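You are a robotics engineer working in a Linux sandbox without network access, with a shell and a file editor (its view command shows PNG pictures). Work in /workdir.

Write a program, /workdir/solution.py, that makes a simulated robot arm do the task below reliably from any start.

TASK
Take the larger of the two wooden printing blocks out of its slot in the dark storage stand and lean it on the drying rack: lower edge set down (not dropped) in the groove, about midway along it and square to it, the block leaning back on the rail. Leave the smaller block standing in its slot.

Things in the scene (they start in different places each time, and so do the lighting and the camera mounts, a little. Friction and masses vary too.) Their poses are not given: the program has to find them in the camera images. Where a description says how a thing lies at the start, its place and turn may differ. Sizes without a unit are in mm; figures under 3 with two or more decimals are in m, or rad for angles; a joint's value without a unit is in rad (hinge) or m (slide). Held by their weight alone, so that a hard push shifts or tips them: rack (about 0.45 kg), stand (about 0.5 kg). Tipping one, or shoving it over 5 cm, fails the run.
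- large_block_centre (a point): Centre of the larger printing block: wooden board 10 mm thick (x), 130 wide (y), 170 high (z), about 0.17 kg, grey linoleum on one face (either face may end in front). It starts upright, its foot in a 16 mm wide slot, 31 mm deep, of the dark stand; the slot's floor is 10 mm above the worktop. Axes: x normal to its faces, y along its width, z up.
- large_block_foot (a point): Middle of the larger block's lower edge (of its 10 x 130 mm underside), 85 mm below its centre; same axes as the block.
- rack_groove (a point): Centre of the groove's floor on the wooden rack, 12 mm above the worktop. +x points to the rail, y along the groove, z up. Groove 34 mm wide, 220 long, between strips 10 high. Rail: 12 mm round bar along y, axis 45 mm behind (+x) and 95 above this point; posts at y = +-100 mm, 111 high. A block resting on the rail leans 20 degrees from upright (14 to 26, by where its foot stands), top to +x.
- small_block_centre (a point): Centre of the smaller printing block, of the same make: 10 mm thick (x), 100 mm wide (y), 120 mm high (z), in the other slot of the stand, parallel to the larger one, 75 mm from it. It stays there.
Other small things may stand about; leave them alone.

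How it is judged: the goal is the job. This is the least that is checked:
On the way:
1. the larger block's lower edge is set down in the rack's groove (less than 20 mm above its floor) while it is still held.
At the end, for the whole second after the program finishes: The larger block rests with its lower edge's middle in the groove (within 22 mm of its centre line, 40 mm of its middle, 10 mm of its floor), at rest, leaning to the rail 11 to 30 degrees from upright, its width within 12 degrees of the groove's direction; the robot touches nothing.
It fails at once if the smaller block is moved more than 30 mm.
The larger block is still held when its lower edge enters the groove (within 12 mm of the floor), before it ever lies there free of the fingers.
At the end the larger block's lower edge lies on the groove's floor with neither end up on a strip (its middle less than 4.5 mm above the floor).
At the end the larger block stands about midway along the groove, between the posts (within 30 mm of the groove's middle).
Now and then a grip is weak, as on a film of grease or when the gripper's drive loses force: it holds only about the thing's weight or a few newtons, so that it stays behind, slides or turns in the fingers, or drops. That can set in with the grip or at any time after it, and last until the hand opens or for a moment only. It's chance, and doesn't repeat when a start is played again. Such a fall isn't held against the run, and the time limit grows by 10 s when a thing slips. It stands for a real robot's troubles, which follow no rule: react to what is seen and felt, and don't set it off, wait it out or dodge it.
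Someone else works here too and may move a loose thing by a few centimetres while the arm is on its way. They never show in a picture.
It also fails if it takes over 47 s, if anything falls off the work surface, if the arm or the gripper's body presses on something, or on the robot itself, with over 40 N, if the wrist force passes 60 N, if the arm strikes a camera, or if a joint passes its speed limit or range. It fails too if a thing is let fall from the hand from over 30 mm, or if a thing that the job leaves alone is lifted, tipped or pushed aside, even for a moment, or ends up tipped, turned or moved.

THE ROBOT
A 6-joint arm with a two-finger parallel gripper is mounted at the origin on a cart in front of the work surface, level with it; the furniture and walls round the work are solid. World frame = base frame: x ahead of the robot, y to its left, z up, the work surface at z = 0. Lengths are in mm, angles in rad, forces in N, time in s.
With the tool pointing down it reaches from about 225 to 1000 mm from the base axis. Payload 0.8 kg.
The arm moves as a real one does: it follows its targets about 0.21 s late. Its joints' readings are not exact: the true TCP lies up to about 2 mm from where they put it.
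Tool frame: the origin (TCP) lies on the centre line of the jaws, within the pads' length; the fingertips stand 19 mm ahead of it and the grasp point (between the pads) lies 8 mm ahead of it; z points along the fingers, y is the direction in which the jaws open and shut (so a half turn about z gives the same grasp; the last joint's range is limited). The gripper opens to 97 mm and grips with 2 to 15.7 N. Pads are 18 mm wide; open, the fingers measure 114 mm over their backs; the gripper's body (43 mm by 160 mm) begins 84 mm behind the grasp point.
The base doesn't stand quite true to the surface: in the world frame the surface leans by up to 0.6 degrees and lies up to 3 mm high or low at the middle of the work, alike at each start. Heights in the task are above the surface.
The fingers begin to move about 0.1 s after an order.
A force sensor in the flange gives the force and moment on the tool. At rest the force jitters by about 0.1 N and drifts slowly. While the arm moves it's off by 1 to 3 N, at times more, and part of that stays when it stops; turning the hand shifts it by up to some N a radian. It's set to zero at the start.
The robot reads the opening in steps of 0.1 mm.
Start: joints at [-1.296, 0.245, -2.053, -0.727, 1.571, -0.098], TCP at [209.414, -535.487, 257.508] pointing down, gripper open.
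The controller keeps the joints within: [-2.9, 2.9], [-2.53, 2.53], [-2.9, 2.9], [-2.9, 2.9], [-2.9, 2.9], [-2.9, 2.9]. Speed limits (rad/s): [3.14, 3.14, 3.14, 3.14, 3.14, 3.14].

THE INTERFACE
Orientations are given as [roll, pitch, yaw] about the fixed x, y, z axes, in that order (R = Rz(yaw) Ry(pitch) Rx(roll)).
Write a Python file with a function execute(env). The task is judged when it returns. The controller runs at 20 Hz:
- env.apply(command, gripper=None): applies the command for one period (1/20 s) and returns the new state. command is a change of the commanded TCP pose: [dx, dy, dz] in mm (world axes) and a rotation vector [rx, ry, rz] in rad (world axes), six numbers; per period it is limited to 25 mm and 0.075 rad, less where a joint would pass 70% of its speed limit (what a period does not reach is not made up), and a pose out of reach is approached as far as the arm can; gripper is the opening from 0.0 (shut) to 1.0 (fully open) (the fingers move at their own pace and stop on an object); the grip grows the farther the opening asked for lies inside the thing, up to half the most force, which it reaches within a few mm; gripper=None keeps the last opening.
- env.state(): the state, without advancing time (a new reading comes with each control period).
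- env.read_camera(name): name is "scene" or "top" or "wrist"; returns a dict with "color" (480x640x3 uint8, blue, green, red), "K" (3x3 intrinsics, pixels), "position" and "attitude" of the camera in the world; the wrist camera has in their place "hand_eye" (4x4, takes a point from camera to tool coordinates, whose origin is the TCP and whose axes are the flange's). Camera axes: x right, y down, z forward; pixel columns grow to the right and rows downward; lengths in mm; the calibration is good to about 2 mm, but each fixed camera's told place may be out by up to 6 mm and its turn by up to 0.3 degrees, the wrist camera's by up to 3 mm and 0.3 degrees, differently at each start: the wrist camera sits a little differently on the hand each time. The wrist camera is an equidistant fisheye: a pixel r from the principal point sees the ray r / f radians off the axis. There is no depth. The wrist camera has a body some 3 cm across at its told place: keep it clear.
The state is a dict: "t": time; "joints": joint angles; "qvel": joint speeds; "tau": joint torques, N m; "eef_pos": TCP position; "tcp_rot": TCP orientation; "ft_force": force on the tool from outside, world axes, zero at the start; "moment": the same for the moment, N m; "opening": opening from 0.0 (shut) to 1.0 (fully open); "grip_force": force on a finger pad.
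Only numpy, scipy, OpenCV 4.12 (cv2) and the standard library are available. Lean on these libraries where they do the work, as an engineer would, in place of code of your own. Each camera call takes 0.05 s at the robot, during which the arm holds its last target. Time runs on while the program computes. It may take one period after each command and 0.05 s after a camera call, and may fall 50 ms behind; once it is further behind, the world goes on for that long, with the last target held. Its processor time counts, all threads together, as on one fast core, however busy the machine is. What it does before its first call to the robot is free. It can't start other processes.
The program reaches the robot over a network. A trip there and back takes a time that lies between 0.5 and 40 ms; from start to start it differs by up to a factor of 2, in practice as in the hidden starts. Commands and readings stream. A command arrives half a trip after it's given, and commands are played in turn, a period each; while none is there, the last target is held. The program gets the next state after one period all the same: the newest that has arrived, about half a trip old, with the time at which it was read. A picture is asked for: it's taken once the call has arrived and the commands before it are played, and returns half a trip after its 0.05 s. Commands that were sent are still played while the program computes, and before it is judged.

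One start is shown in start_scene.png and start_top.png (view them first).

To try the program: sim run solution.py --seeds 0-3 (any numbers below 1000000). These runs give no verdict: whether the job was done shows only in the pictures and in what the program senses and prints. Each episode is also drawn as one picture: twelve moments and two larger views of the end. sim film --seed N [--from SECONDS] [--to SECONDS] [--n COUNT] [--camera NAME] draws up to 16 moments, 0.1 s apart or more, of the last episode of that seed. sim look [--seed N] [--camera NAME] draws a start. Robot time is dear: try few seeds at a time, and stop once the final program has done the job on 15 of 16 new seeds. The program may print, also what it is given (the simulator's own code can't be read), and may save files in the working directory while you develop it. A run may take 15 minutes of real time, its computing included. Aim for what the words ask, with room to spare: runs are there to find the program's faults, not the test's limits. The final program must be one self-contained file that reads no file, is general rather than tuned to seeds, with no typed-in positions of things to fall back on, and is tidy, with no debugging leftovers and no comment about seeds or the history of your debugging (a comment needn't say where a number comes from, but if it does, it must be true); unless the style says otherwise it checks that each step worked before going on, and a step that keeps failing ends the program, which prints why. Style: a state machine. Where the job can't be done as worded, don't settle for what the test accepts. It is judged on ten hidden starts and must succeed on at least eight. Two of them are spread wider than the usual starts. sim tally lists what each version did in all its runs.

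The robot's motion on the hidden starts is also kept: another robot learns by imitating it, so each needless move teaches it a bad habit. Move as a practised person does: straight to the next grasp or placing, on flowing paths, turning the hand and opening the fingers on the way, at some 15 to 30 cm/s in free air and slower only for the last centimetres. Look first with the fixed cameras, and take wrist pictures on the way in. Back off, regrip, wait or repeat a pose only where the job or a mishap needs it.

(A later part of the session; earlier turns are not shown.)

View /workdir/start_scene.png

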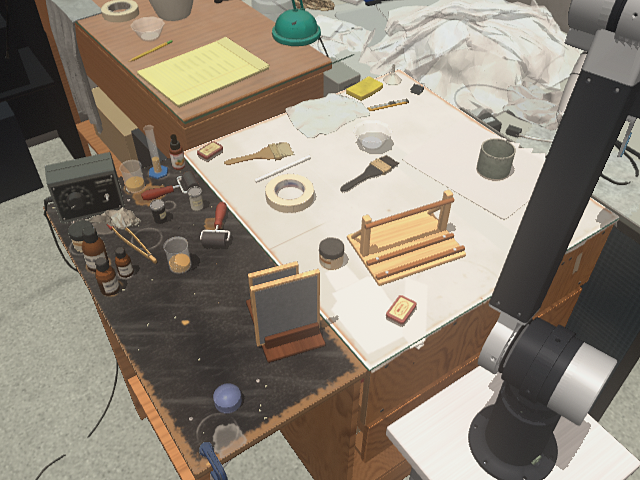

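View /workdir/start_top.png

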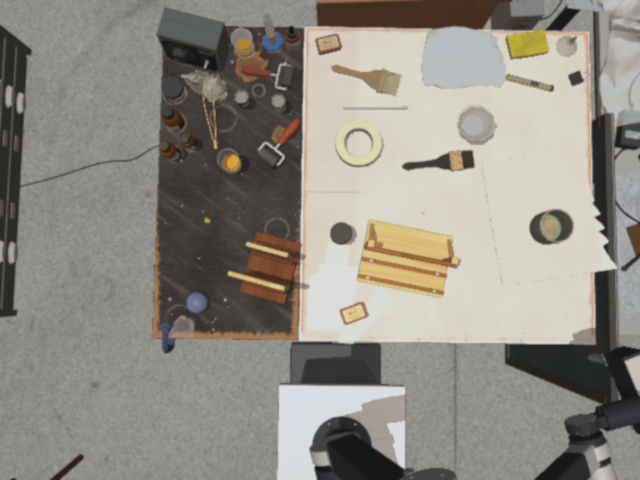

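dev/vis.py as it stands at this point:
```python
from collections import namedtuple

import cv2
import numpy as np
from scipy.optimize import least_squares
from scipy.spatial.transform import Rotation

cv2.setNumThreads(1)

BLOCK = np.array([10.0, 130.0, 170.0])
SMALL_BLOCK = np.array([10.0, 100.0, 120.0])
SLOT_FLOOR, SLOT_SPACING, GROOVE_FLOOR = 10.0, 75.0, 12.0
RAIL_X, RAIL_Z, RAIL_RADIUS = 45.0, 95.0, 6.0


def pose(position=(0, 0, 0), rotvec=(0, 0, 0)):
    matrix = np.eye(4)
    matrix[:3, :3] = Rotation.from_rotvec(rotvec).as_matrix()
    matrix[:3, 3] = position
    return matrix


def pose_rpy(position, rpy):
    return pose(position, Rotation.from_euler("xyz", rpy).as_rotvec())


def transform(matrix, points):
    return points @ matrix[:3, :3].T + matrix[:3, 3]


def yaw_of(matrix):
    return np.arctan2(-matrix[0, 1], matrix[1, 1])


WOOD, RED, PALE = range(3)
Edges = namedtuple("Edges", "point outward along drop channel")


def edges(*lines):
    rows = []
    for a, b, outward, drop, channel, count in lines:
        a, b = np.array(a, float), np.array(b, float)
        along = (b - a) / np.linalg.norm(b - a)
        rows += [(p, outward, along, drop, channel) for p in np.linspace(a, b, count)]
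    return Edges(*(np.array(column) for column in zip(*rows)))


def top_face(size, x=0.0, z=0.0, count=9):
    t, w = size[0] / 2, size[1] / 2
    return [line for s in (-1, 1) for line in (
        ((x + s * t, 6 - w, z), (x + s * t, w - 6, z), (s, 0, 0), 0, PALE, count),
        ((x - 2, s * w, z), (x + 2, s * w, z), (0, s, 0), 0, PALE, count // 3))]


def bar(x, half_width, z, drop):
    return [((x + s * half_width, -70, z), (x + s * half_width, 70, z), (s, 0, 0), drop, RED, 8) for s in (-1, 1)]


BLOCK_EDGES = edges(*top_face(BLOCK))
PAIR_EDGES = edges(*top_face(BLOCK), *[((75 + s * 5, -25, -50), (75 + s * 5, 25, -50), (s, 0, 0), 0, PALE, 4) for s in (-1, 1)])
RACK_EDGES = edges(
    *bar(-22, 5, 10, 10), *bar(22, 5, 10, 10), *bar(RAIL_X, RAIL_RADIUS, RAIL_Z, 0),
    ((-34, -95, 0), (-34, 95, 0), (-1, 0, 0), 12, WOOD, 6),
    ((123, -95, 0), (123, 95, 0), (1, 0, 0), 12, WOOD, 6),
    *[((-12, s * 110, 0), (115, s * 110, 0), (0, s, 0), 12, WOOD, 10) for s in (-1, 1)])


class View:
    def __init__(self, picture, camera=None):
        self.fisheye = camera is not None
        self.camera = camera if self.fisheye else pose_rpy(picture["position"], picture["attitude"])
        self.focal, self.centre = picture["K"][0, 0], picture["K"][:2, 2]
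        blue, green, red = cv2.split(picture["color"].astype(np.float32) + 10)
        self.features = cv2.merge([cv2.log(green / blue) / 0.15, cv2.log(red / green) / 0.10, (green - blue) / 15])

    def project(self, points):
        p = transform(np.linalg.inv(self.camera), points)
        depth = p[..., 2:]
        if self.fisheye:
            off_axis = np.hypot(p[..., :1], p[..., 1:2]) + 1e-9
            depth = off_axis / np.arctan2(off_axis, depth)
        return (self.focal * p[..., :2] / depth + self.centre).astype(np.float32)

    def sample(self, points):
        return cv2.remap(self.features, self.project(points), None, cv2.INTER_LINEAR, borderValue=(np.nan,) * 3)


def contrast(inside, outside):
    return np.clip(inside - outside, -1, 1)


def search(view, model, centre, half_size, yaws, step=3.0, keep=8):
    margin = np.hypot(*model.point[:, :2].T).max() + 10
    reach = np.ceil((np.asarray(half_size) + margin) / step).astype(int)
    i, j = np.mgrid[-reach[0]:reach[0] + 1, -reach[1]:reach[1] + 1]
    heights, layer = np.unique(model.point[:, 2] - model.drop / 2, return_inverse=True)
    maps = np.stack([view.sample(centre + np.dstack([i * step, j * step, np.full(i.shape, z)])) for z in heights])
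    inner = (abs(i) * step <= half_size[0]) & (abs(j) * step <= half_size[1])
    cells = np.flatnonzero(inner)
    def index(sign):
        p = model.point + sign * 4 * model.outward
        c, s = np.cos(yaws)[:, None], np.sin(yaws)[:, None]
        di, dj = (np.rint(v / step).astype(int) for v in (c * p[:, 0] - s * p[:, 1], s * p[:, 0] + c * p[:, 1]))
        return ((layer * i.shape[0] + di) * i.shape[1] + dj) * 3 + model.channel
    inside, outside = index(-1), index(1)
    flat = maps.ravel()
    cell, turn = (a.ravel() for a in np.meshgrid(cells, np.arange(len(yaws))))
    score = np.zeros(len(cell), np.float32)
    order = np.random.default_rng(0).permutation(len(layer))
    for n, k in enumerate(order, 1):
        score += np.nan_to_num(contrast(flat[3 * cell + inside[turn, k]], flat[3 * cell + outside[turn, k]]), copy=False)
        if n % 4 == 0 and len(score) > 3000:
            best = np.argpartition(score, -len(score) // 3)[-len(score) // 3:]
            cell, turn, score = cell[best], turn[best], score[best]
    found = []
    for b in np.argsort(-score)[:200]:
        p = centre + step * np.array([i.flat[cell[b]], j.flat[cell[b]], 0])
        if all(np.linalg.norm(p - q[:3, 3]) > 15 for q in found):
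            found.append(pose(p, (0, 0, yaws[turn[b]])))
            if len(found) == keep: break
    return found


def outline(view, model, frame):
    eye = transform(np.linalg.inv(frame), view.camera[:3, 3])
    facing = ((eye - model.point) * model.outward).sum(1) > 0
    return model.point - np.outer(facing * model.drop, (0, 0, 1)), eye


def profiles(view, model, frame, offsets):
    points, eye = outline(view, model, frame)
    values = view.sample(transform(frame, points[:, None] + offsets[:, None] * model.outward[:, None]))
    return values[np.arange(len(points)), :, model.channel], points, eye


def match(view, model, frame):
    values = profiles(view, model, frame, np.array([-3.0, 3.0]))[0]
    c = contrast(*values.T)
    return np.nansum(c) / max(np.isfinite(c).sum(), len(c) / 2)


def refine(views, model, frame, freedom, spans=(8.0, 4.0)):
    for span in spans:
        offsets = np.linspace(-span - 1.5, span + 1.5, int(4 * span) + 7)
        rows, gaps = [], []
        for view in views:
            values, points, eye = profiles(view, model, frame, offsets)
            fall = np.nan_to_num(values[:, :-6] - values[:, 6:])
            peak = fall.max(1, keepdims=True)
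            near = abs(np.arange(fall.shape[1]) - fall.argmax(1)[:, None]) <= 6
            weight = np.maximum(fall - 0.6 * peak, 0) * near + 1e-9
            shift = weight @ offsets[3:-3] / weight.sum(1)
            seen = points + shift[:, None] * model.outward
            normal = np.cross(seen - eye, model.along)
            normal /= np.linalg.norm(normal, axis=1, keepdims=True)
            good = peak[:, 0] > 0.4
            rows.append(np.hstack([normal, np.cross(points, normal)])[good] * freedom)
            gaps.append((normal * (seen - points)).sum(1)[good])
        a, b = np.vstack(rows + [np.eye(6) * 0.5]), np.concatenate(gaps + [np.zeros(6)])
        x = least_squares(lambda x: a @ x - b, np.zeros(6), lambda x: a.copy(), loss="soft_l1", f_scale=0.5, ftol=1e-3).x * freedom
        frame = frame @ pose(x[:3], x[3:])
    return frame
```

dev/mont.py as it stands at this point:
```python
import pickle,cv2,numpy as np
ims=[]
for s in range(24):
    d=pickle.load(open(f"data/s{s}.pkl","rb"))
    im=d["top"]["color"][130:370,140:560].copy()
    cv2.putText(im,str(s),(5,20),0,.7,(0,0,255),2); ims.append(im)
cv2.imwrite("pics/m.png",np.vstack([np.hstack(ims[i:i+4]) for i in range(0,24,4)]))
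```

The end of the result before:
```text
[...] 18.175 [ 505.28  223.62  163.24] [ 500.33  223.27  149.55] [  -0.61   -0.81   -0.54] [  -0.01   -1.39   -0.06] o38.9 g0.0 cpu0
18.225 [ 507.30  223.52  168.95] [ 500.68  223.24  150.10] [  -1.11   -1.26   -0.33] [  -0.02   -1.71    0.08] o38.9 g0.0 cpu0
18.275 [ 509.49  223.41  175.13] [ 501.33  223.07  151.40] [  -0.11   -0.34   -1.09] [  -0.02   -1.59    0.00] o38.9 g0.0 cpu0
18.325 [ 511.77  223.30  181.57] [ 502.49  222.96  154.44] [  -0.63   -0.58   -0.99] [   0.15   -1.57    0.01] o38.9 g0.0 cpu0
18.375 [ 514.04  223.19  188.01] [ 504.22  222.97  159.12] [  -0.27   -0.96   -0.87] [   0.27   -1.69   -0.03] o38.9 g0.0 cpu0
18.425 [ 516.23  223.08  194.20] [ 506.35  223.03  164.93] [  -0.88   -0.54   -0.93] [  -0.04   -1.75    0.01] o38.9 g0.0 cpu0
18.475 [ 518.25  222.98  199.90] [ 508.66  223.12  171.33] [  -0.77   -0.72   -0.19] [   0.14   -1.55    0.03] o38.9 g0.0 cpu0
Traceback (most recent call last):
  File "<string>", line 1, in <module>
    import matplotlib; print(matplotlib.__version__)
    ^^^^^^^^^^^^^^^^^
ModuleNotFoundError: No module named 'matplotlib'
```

```bash
cd /workdir; python3 - <<'E'
s=open("dev/vis.py").read()
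s=s.replace("self.features = cv2.merge([cv2.log(green / blue) / 0.15, cv2.log(red / green) / 0.10, (green - blue) / 15])",
"wood, red = cv2.log(green / blue), cv2.log(red / green)\n        self.features = cv2.merge([wood / 0.15, red / 0.10, (wood - red) / 0.2 + (green - blue) / 25])")
open("dev/vis.py","w").write(s)
E
cat > dev/t2.py <<'E'
import pickle,time,sys
sys.path.insert(0,"dev")
from vis import *
np.set_printoptions(precision=1,suppress=True)
PZ=np.array([10,10,3,0,0,.2]);PL=np.array([10,10,0,0,0,.2])
ims=[]
for seed,b0,r0 in ((1,pose((529,-246.7,179),(0,0,-2.73)),pose((448,228,12),(0,0,-.045))),(2,pose((548.5,143.5,177),(0,0,2.845)),pose((505,-185,12),(0,0,-.225)))):
    L=pickle.load(open(f"logs/s{seed}.pkl","rb"))
    C=[e for e in L if e[0]=="cam"]
    for i,e in enumerate(C):
        if e[1]!="wrist" or i<3: continue
        a,b=e[3],e[4]; A,B=[pose_rpy(s["eef_pos"],s["tcp_rot"]) for s in (a,b)]
        out=[]
        m,f0=(BLOCK_EDGES,b0) if (i<11 and not(seed==2 and i<5)) else (RACK_EDGES,r0)
        for back in (0,.025,.05,.075):
            w=1-back/(b["t"]-a["t"]); D=np.linalg.inv(A)@B
            T=A@pose(D[:3,3]*w,Rotation.from_matrix(D[:3,:3]).as_rotvec()*w)
            v=View(e[2],T@e[2]["hand_eye"])
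            f=refine([v],m,search(v,m,f0[:3,3],(30,30),yaw_of(f0)+np.radians([-4,0,4]),2.5,1)[0],PZ)
            out.append("%s %.1f %.2f"%(f[:3,3],np.degrees(yaw_of(f)),match(v,m,f)))
        print(seed,i,((B-A)[:3,3]/(b["t"]-a["t"])).round(),*out,sep=" | ")
        if i in (7,9,12,16,21,23):
            F=v.features; ims.append(np.hstack([cv2.resize(x,(480,360)) for x in [e[2]["color"]]+[cv2.cvtColor(np.clip(F[...,k]*30+70,0,255).astype(np.uint8),8) for k in range(3)]]))
cv2.imwrite("pics/m.png",np.vstack([ims[k] for k in (1,4,7,8,10)]))
E
python3 dev/t2.py
```

View /workdir/pics/m.png

```text
1 | 3 | [193. 185.   1.] | [ 538.8 -238.6  183.6] -155.9 1.00 | [ 534.6 -242.1  182.5] -156.0 1.00 | [ 528.9 -247.3  182.7] -157.0 1.00 | [ 524.3 -251.9  182.5] -157.2 1.00
1 | 4 | [155. 151.  17.] | [ 543.9 -234.2  171.5] -155.8 1.00 | [ 540.1 -238.   171.1] -155.8 1.00 | [ 535.9 -241.9  170.8] -156.1 1.00 | [ 532.  -245.7  170.4] -156.1 1.00
1 | 5 | [133. 120.  -2.] | [ 536.8 -239.9  180.7] -156.1 1.00 | [ 533.5 -243.   180.8] -156.2 1.00 | [ 530.2 -246.   180.7] -156.2 1.00 | [ 526.9 -249.1  180.8] -156.2 1.00
1 | 6 | [97. 83. -2.] | [ 533.9 -242.7  179.2] -155.7 0.66 | [ 531.5 -244.8  179.6] -155.8 0.65 | [ 529.  -246.8  179.2] -155.7 0.65 | [ 526.6 -248.9  179.3] -155.7 0.66
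1 | 7 | [1. 1. 0.] | [ 529.1 -246.6  179.2] -156.5 0.94 | [ 529.1 -246.7  179.2] -156.5 0.94 | [ 529.  -246.7  179.2] -156.5 0.94 | [ 529.  -246.7  179.2] -156.5 0.94
1 | 8 | [-2. -4. -2.] | [ 528.8 -246.7  179.9] -156.7 0.91 | [ 529.  -246.6  180. ] -156.6 0.91 | [ 529.  -246.5  180. ] -156.6 0.91 | [ 529.1 -246.4  180.1] -156.6 0.91
1 | 9 | [  -1.    1. -100.] | [ 528.8 -246.6  174.4] -156.7 0.93 | [ 528.8 -246.6  176.9] -156.7 0.93 | [ 528.9 -246.6  179.4] -156.7 0.93 | [ 528.9 -246.6  181.8] -156.7 0.93
1 | 10 | [ 0. -0. -1.] | [ 528.4 -246.6  178.5] -156.7 0.71 | [ 529.3 -246.3  183.5] -157.1 0.69 | [ 529.1 -246.4  181.3] -157.1 0.64 | [ 529.  -246.4  179.9] -157.3 0.63
1 | 11 | [-0.  0. -0.] | [473.3 195.7  11.6] 7.4 0.00 | [473.3 195.7  11.6] 7.4 0.00 | [473.3 195.7  11.6] 7.4 0.00 | [473.3 195.6  11.6] 7.4 0.00
1 | 12 | [  4.  -3. 144.] | [483.1 245.   13.4] -9.0 -0.01 | [475.6 213.9  13.2] 3.3 0.01 | [434.6 213.9  13.1] -3.1 -0.01 | [472.4 208.2  13.5] -0.9 -0.00
1 | 14 | [-30. 356.  -7.] | [469.5 236.8  17. ] 0.0 0.11 | [449.4 221.3  14.6] -1.5 0.11 | [466.2 215.8   1.4] 1.6 0.08 | [477.8 216.9  16.1] -2.8 0.12
1 | 15 | [-25. 329.  12.] | [448.2 242.5   3. ] -5.7 0.38 | [449.2 229.9   7.9] -4.7 0.42 | [449.6 222.    7.6] -4.5 0.40 | [449.8 212.9   8.9] -4.2 0.37
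1 | 16 | [-19. 216.  -5.] | [447.7 238.4   9.7] -3.5 0.60 | [448.8 232.8   9.7] -3.1 0.60 | [450.  227.2   9.9] -2.6 0.61 | [451.3 221.7  10.2] -2.2 0.61
1 | 17 | [-0.  9. -2.] | [451.  226.2  13.9] -2.9 0.71 | [451.1 226.   14. ] -2.9 0.71 | [451.2 225.7  14.1] -2.8 0.71 | [451.2 225.5  14.1] -2.8 0.71
1 | 19 | [ -14.   -4. -128.] | [449.2 225.1   5.3] -3.0 0.65 | [450.  225.4   8.8] -3.0 0.66 | [450.7 225.5  12.1] -3.0 0.66 | [451.2 225.7  14.9] -2.9 0.66
1 | 20 | [  -2.   -1. -136.] | [450.  225.4   5.3] -3.0 0.53 | [450.1 225.5   8.8] -3.0 0.53 | [450.9 226.   15. ] -2.9 0.52 | [451.  226.   18.2] -2.9 0.52
1 | 21 | [-0. -0. -2.] | [450.7 226.2  15.6] -2.8 0.49 | [450.7 226.2  15.7] -2.8 0.49 | [450.7 226.2  15.8] -2.8 0.49 | [450.7 226.2  15.8] -2.8 0.49
1 | 23 | [ 0.  0. -0.] | [449.8 201.7  15.5] -3.1 0.47 | [449.8 201.7  15.5] -3.1 0.47 | [449.8 201.7  15.5] -3.1 0.47 | [449.8 201.7  15.5] -3.1 0.47
1 | 24 | [1. 0. 0.] | [452.  224.   12.4] -3.0 0.65 | [452.  224.   12.4] -3.0 0.65 | [452.  224.   12.3] -3.0 0.65 | [452.  224.   12.3] -3.0 0.65
1 | 25 | [ 1. -1.  6.] | [452.8 225.7  14. ] -2.6 0.69 | [452.8 225.7  13.9] -2.6 0.69 | [452.8 225.7  13.7] -2.6 0.69 | [452.8 225.8  13.5] -2.6 0.69
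2 | 3 | [210. 420.   1.] | [ 516.1 -169.    10.4] -14.3 0.96 | [ 510.8 -178.3   10. ] -13.7 0.96 | [ 505.3 -187.7    9.9] -13.1 0.96 | [ 499.9 -197.     9.9] -12.6 0.96
2 | 4 | [179. 338.   8.] | [ 513.2 -168.8   12.1] -14.5 0.90 | [ 509.4 -176.7   11.9] -14.0 0.90 | [ 505.6 -184.6   11.7] -13.5 0.90 | [ 501.9 -192.5   11.4] -13.0 0.90
2 | 5 | [146. 280.   5.] | [550.9 130.3 179. ] 161.7 0.47 | [549.2 130.6 164.2] 161.5 0.69 | [544.  116.3 177.1] 157.4 0.51 | [541.  119.2 176.4] 160.6 0.46
2 | 6 | [103. 199.   4.] | [555.2 154.4 176.6] 162.5 1.00 | [552.3 149.6 176.5] 162.8 1.00 | [549.4 144.8 176.4] 163.1 1.00 | [546.5 140.  176.2] 163.4 1.00
2 | 7 | [ 3.  3. -1.] | [548.4 143.7 176.5] 162.9 1.00 | [548.3 143.6 176.5] 162.9 1.00 | [548.2 143.6 176.5] 162.9 1.00 | [548.2 143.5 176.6] 162.9 1.00
2 | 8 | [-1.  0. -2.] | [548.2 143.1 177.2] 163.2 1.00 | [548.3 143.2 177.1] 163.1 1.00 | [548.3 143.1 177.3] 163.2 1.00 | [548.3 143.2 177.2] 163.1 1.00
2 | 9 | [  -1.   -0. -101.] | [548.3 143.1 171.1] 163.3 1.00 | [548.3 143.1 173.6] 163.3 1.00 | [548.3 143.1 176.1] 163.3 1.00 | [548.3 143.1 178.6] 163.3 1.00
2 | 10 | [ 0.  0. -1.] | [540.3 108.9 189.9] 164.5 0.78 | [540.3 108.9 189.9] 164.5 0.78 | [540.3 108.9 190. ] 164.5 0.78 | [540.3 108.9 190. ] 164.5 0.78
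2 | 11 | [0. 0. 0.] | [ 492.5 -155.    12. ] -8.9 0.00 | [ 492.5 -155.    12. ] -8.9 0.00 | [ 492.5 -155.    12. ] -8.9 0.00 | [ 535.  -157.5   12. ] -8.9 -0.00
2 | 12 | [  3.   0. 141.] | [ 519.7 -185.9   12. ] -19.1 -0.00 | [ 534.6 -188.9   12.1] -19.8 0.00 | [ 530.  -182.5   12. ] -16.9 0.00 | [ 527.3 -196.2   12.1] -11.8 -0.00
2 | 14 | [   3. -252.   21.] | [ 501.2 -200.2   18. ] -13.2 1.00 | [ 502.  -194.4   17.8] -13.3 1.00 | [ 502.7 -188.5   17.6] -13.3 1.00 | [ 503.5 -182.6   17.3] -13.4 1.00
2 | 15 | [   4. -236.   -5.] | [ 500.9 -201.9   15.4] -13.2 0.92 | [ 502.  -196.1   14.9] -13.3 0.92 | [ 502.8 -190.1   13.2] -13.3 0.91 | [ 504.  -184.1   13.5] -13.5 0.90
2 | 16 | [   3. -159.  -14.] | [ 502.  -197.3   13.1] -13.5 0.67 | [ 502.9 -193.4   13.1] -13.6 0.67 | [ 503.7 -189.6   13.2] -13.7 0.67 | [ 504.7 -185.8   13.7] -13.8 0.67
2 | 17 | [-0. -5.  0.] | [ 502.6 -188.4   12. ] -13.1 0.73 | [ 502.6 -188.3   12.1] -13.2 0.73 | [ 502.7 -188.2   12.1] -13.2 0.73 | [ 502.7 -188.    12.1] -13.2 0.73
2 | 19 | [ -13.    6. -129.] | [ 503.4 -186.9    5.4] -13.6 0.73 | [ 503.9 -187.2    8.6] -13.6 0.72 | [ 504.6 -187.7   10.7] -13.5 0.71 | [ 505.  -187.9   13.7] -13.5 0.71
2 | 20 | [  -3.    2. -137.] | [ 504.5 -187.8    6. ] -13.5 0.54 | [ 504.8 -187.8    9.9] -13.5 0.55 | [ 505.  -187.8   13.2] -13.5 0.54 | [ 505.2 -187.9   17.2] -13.5 0.55
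2 | 21 | [-0.  0. -2.] | [ 520.2 -196.4   13.6] -13.7 0.56 | [ 520.2 -196.4   13.6] -13.7 0.56 | [ 520.2 -196.4   13.7] -13.7 0.56 | [ 520.2 -196.4   13.7] -13.7 0.56
2 | 23 | [ 0. -0. -0.] | [ 520.4 -196.6   13.9] -13.6 0.51 | [ 520.4 -196.6   13.9] -13.6 0.51 | [ 520.4 -196.6   14. ] -13.6 0.51 | [ 520.3 -196.6   14. ] -13.6 0.50
2 | 24 | [6. 0. 4.] | [ 521.2 -198.4   15. ] -13.3 0.67 | [ 520.9 -198.    14.6] -13.4 0.67 | [ 520.8 -198.4   14.8] -13.3 0.67 | [ 520.7 -198.4   14.7] -13.3 0.67
2 | 25 | [1. 0. 5.] | [ 522.2 -196.4   17.4] -13.5 0.63 | [ 522.2 -196.5   17.3] -13.5 0.63 | [ 522.2 -196.3   17.1] -13.5 0.63 | [ 522.2 -196.3   16.9] -13.5 0.63
```

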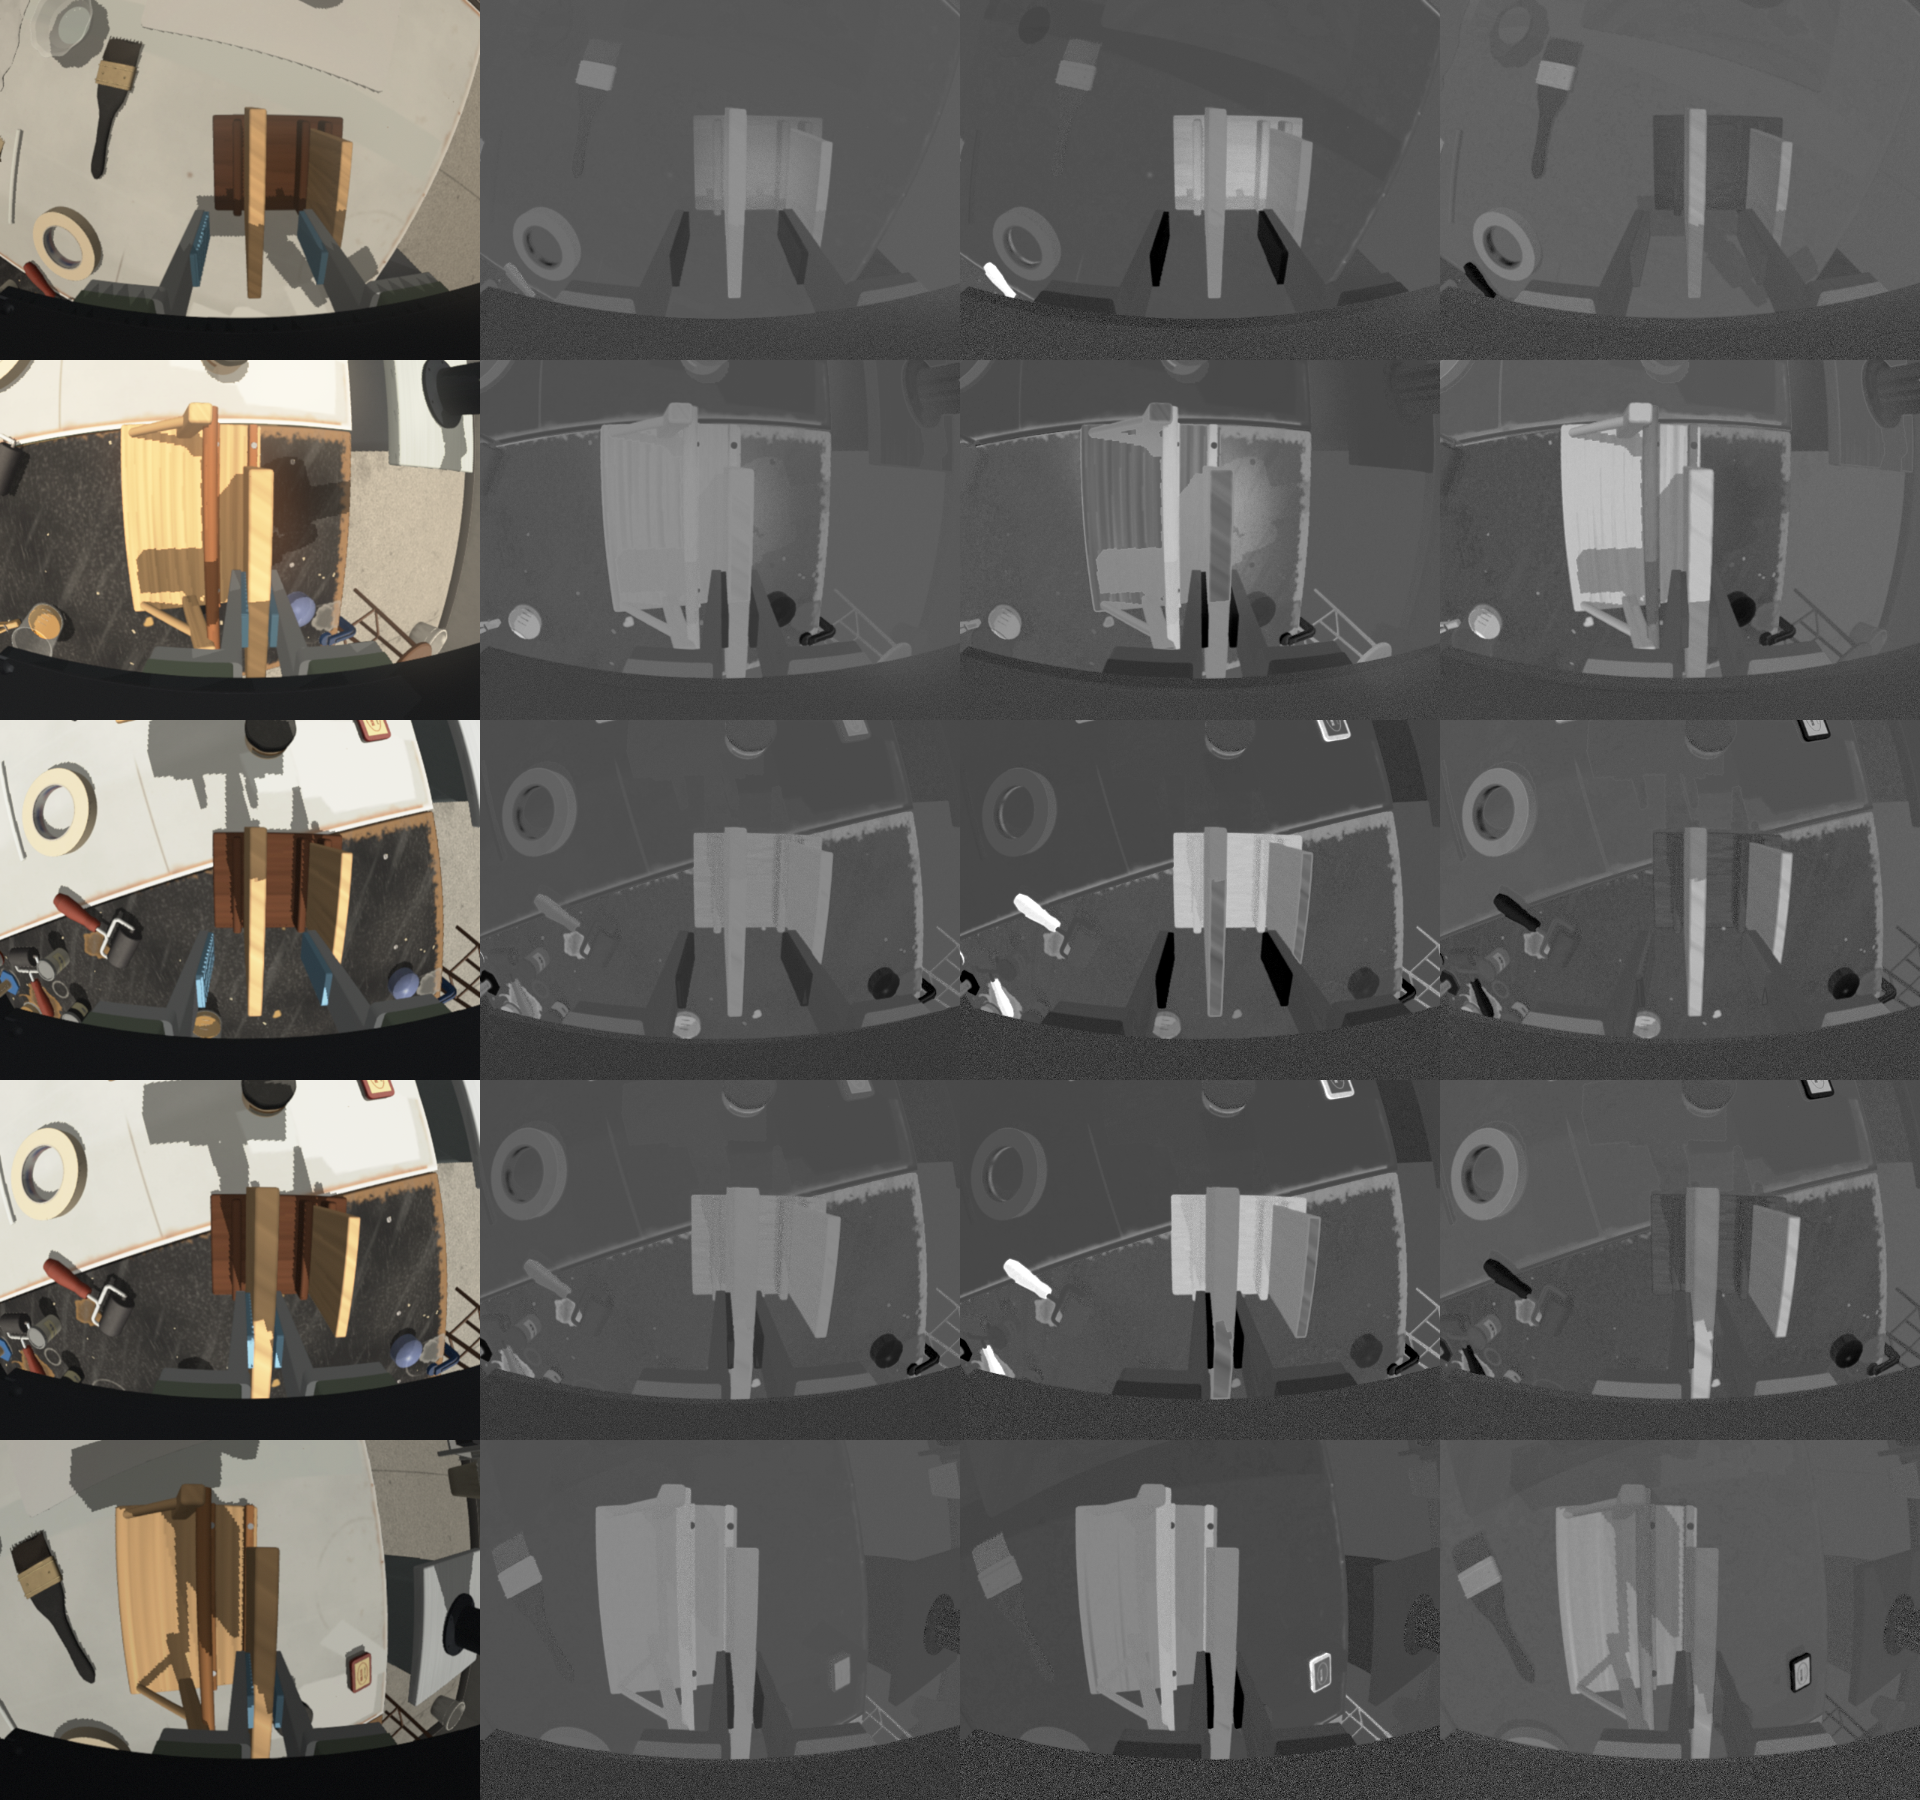

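```bash
cd /workdir; cat > dev/t3.py <<'E'
import pickle,time,sys
sys.path.insert(0,"dev")
from vis import *
np.set_printoptions(precision=1,suppress=True)
def cal(p,o):
    m=edges(*[((-5,s*o/2,18),(5,s*o/2,18),(0,s,0),0,RED,8) for s in (-1,1)])
    v=View(p,p["hand_eye"]); f=refine([v],m,np.eye(4),np.array([0,10,10,0,0,0]),(6,3))
    return f,match(v,m,f)
for s in range(24):
    d=pickle.load(open(f"data/s{s}.pkl","rb")); f,q=cal(d["wrist"],97); print(s,f[:3,3],q)
ims=[]
for seed in (1,2):
    L=pickle.load(open(f"logs/s{seed}.pkl","rb"))
    C=[e for e in L if e[0]=="cam"]
    for i in (2,7,8): print("cal",cal(C[i][2],C[i][4]["opening"]*97)[0][:3,3])
    he=np.linalg.inv(pose((0,cal(C[2][2],97)[0][1,3],0)))@C[2][2]["hand_eye"]
    H=np.linalg.inv(pose((0,0,-22))@pose_rpy((0,0,0),(np.pi,0,-np.pi/2)))
    both=edges(*[((s*5,-60,0),(s*5,10,0),(s,0,0),0,PALE,14) for s in (-1,1)],((-3,-65,0),(3,-65,0),(0,-1,0),0,PALE,5))
    one=edges(*[((s*5,-60,0),(s*5,10,0),(s,0,0),0,PALE,14) for s in (-1,)],((-3,-65,0),(3,-65,0),(0,-1,0),0,PALE,5))
    ref=None
    for i,e in enumerate(C):
        if e[1]!="wrist" or not 11<=i<=23: continue
        v=View(e[2],he); out=[]
        if ref is None:
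            ref=refine([v],both,H,np.array([5,10,1,0,0,.02]),(5,2)); D=np.linalg.inv(H)@ref; print("ref",D[:3,3],np.degrees(Rotation.from_matrix(D[:3,:3]).as_rotvec()))
        for m,fr in ((both,[0,10,30,.3,0,0]),(both,[1,10,30,.3,0,0]),(one,[0,10,30,.3,0,0])):
            f=refine([v],m,ref,np.array(fr),(4,2)); D=np.linalg.inv(ref)@f
            out.append("%s %.1f %.2f"%(D[:3,3],np.degrees(Rotation.from_matrix(D[:3,:3]).as_rotvec()[0]),match(v,m,f)))
        print(seed,i,*out,sep=" | ")
        ims.append(cv2.resize(e[2]["color"][120:440,305:395],None,fx=2,fy=2))
n=len(ims)//2
cv2.imwrite("pics/m.png",np.vstack([np.hstack(ims[:n]),np.hstack(ims[n:])]))
E
python3 dev/t3.py
```

View /workdir/pics/m.png

```text
0 [ 0.   1.1 -1.2] 1.0
1 [ 0.  -1.7 -0.8] 1.0
2 [ 0.   0.8 -0.5] 0.9788411855697632
3 [ 0.   0.3 -1.8] 1.0
4 [0.  0.3 1.7] 1.0
5 [0.  3.6 6.9] 0.900531530380249
6 [ 0.   1.2 -2.6] 1.0
7 [ 0.  -0.6 -1.5] 1.0
8 [ 0.   4.2 11.3] 0.5971341729164124
9 [ 0.   1.6 -0.9] 1.0
10 [ 0.  -1.7  1.1] 1.0
11 [0.  1.3 0.7] 0.9400678277015686
12 [ 0.   0.  -2.4] 1.0
13 [ 0.   2.  -1.5] 1.0
14 [ 0.   1.  -0.7] 1.0
15 [ 0.  -2.3 -2.1] 1.0
16 [ 0.  -0.1 -2. ] 0.9816683530807495
17 [ 0.  -0.1 -2.6] 1.0
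18 [ 0.   0.8 -2.7] 1.0
19 [ 0.  -1.1 -0.3] 1.0
20 [ 0.   0.5 -1.2] 1.0
21 [ 0.   0.5 -1.5] 1.0
22 [0.  0.7 0.3] 1.0
23 [ 0.   0.6 -2.7] 1.0
cal [ 0.  -1.7 -0.9]
cal [ 0.  -1.8 -1. ]
cal [ 0.  -1.7 -0.6]
ref [-0.2  0.7 -0.1] [-0.  -0.   0.3]
1 | 11 | [-0.  -0.1 -2. ] -3.5 1.00 | [-0.  -0.1 -2.4] -3.5 1.00 | [-0.  -0.3 -3.1] -5.7 1.00
1 | 12 | [ 0.   0.  -0.8] -3.0 1.00 | [-0.1  0.  -1.6] -3.1 1.00 | [ 0.  -0.2 -2.1] -5.0 1.00
1 | 14 | [-0.   0.  -1.7] -3.3 1.00 | [-0.5  0.1 -6. ] -1.8 1.00 | [ 0.   0.  -2.1] -3.3 1.00
1 | 15 | [ 0.   0.1 -0.5] -1.4 1.00 | [-0.7  0.2 -6.6] -0.8 1.00 | [-0.   0.1 -1.6] -1.5 1.00
1 | 16 | [ 0.  -0.2 -0.9] -4.8 1.00 | [-0.8 -0.1 -8.6] -4.5 1.00 | [-0.  -0.2 -2. ] -4.8 1.00
1 | 17 | [-0.  -0.2 -0.3] -3.0 1.00 | [-0.5 -0.2 -5.1] -2.8 1.00 | [-0.  -0.3 -1.6] -4.0 1.00
1 | 19 | [ 0.  -0.3 -0.6] -4.0 0.91 | [-0.6 -0.2 -5.8] -3.3 1.00 | [ 0.  -0.3 -1.2] -3.5 1.00
1 | 20 | [-0.  -0.3 -0.4] -4.2 1.00 | [-0.8 -0.3 -8.1] -4.2 1.00 | [-0.  -0.4 -1.8] -4.6 1.00
1 | 21 | [ 0.  -0.1 -0.1] -4.4 1.00 | [-0.8  0.  -7.9] -4.0 0.97 | [-0.  -0.  -1.1] -4.0 1.00
1 | 23 | [-0.   1.1 -4.1] -2.9 0.90 | [-0.3  1.1 -7.1] -2.4 0.90 | [ 0.   1.1 -4.6] -2.7 0.83
cal [ 0.   0.8 -0.6]
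cal [0.  0.9 1.3]
cal [0.  1.  1.4]
ref [0.8 0.  9.9] [ 0.  -0.   1.9]
2 | 11 | [ 0.  -2.  -7.5] -16.8 1.00 | [ 0.6 -1.6 -2. ] -15.1 0.99 | [ 0.  -2.2 -9.1] -19.5 1.00
2 | 12 | [ 0.  -1.5 -6.7] -15.8 0.96 | [ 0.6 -1.6 -2.4] -15.1 0.99 | [ 0.  -1.7 -8.4] -18.5 0.96
2 | 14 | [-0.  -1.5 -6.1] -15.3 0.99 | [ -1.2  -1.2 -16. ] -16.1 0.98 | [ 0.  -2.4 -8.5] -18.4 1.00
2 | 15 | [ 0.  -1.5 -6.4] -14.7 0.87 | [ -1.2  -1.4 -15.9] -14.6 0.87 | [ 0.  -1.9 -8.4] -16.6 0.96
2 | 16 | [ 0.  -1.3 -6. ] -13.7 0.77 | [ -1.   -1.7 -14.5] -14.8 0.61 | [ 0.  -1.6 -8.1] -15.8 0.92
2 | 17 | [ 0.  -1.5 -6.5] -15.2 0.60 | [-0.1 -1.6 -8. ] -14.4 0.64 | [ 0.  -1.4 -7.9] -15.8 0.91
2 | 19 | [ 0.  -1.5 -7.3] -16.4 0.76 | [ -2.2   1.3 -24.2] -16.0 0.66 | [ 0.  -1.3 -7.7] -15.7 0.94
2 | 20 | [ 0.  -1.  -5.3] -13.2 0.51 | [ -2.3   0.7 -25.2] -16.5 0.65 | [ 0.  -1.5 -7.7] -15.3 0.83
2 | 21 | [ 0.  -1.4 -6.5] -14.8 0.58 | [ -2.3  -1.  -24. ] -15.7 0.83 | [ 0.  -1.8 -8.4] -16.6 0.82
2 | 23 | [  0.   -0.4 -13.8] -39.9 0.71 | [ -0.4  -1.1 -17.3] -42.1 0.70 | [  0.   -0.6 -15.4] -40.5 0.65
```

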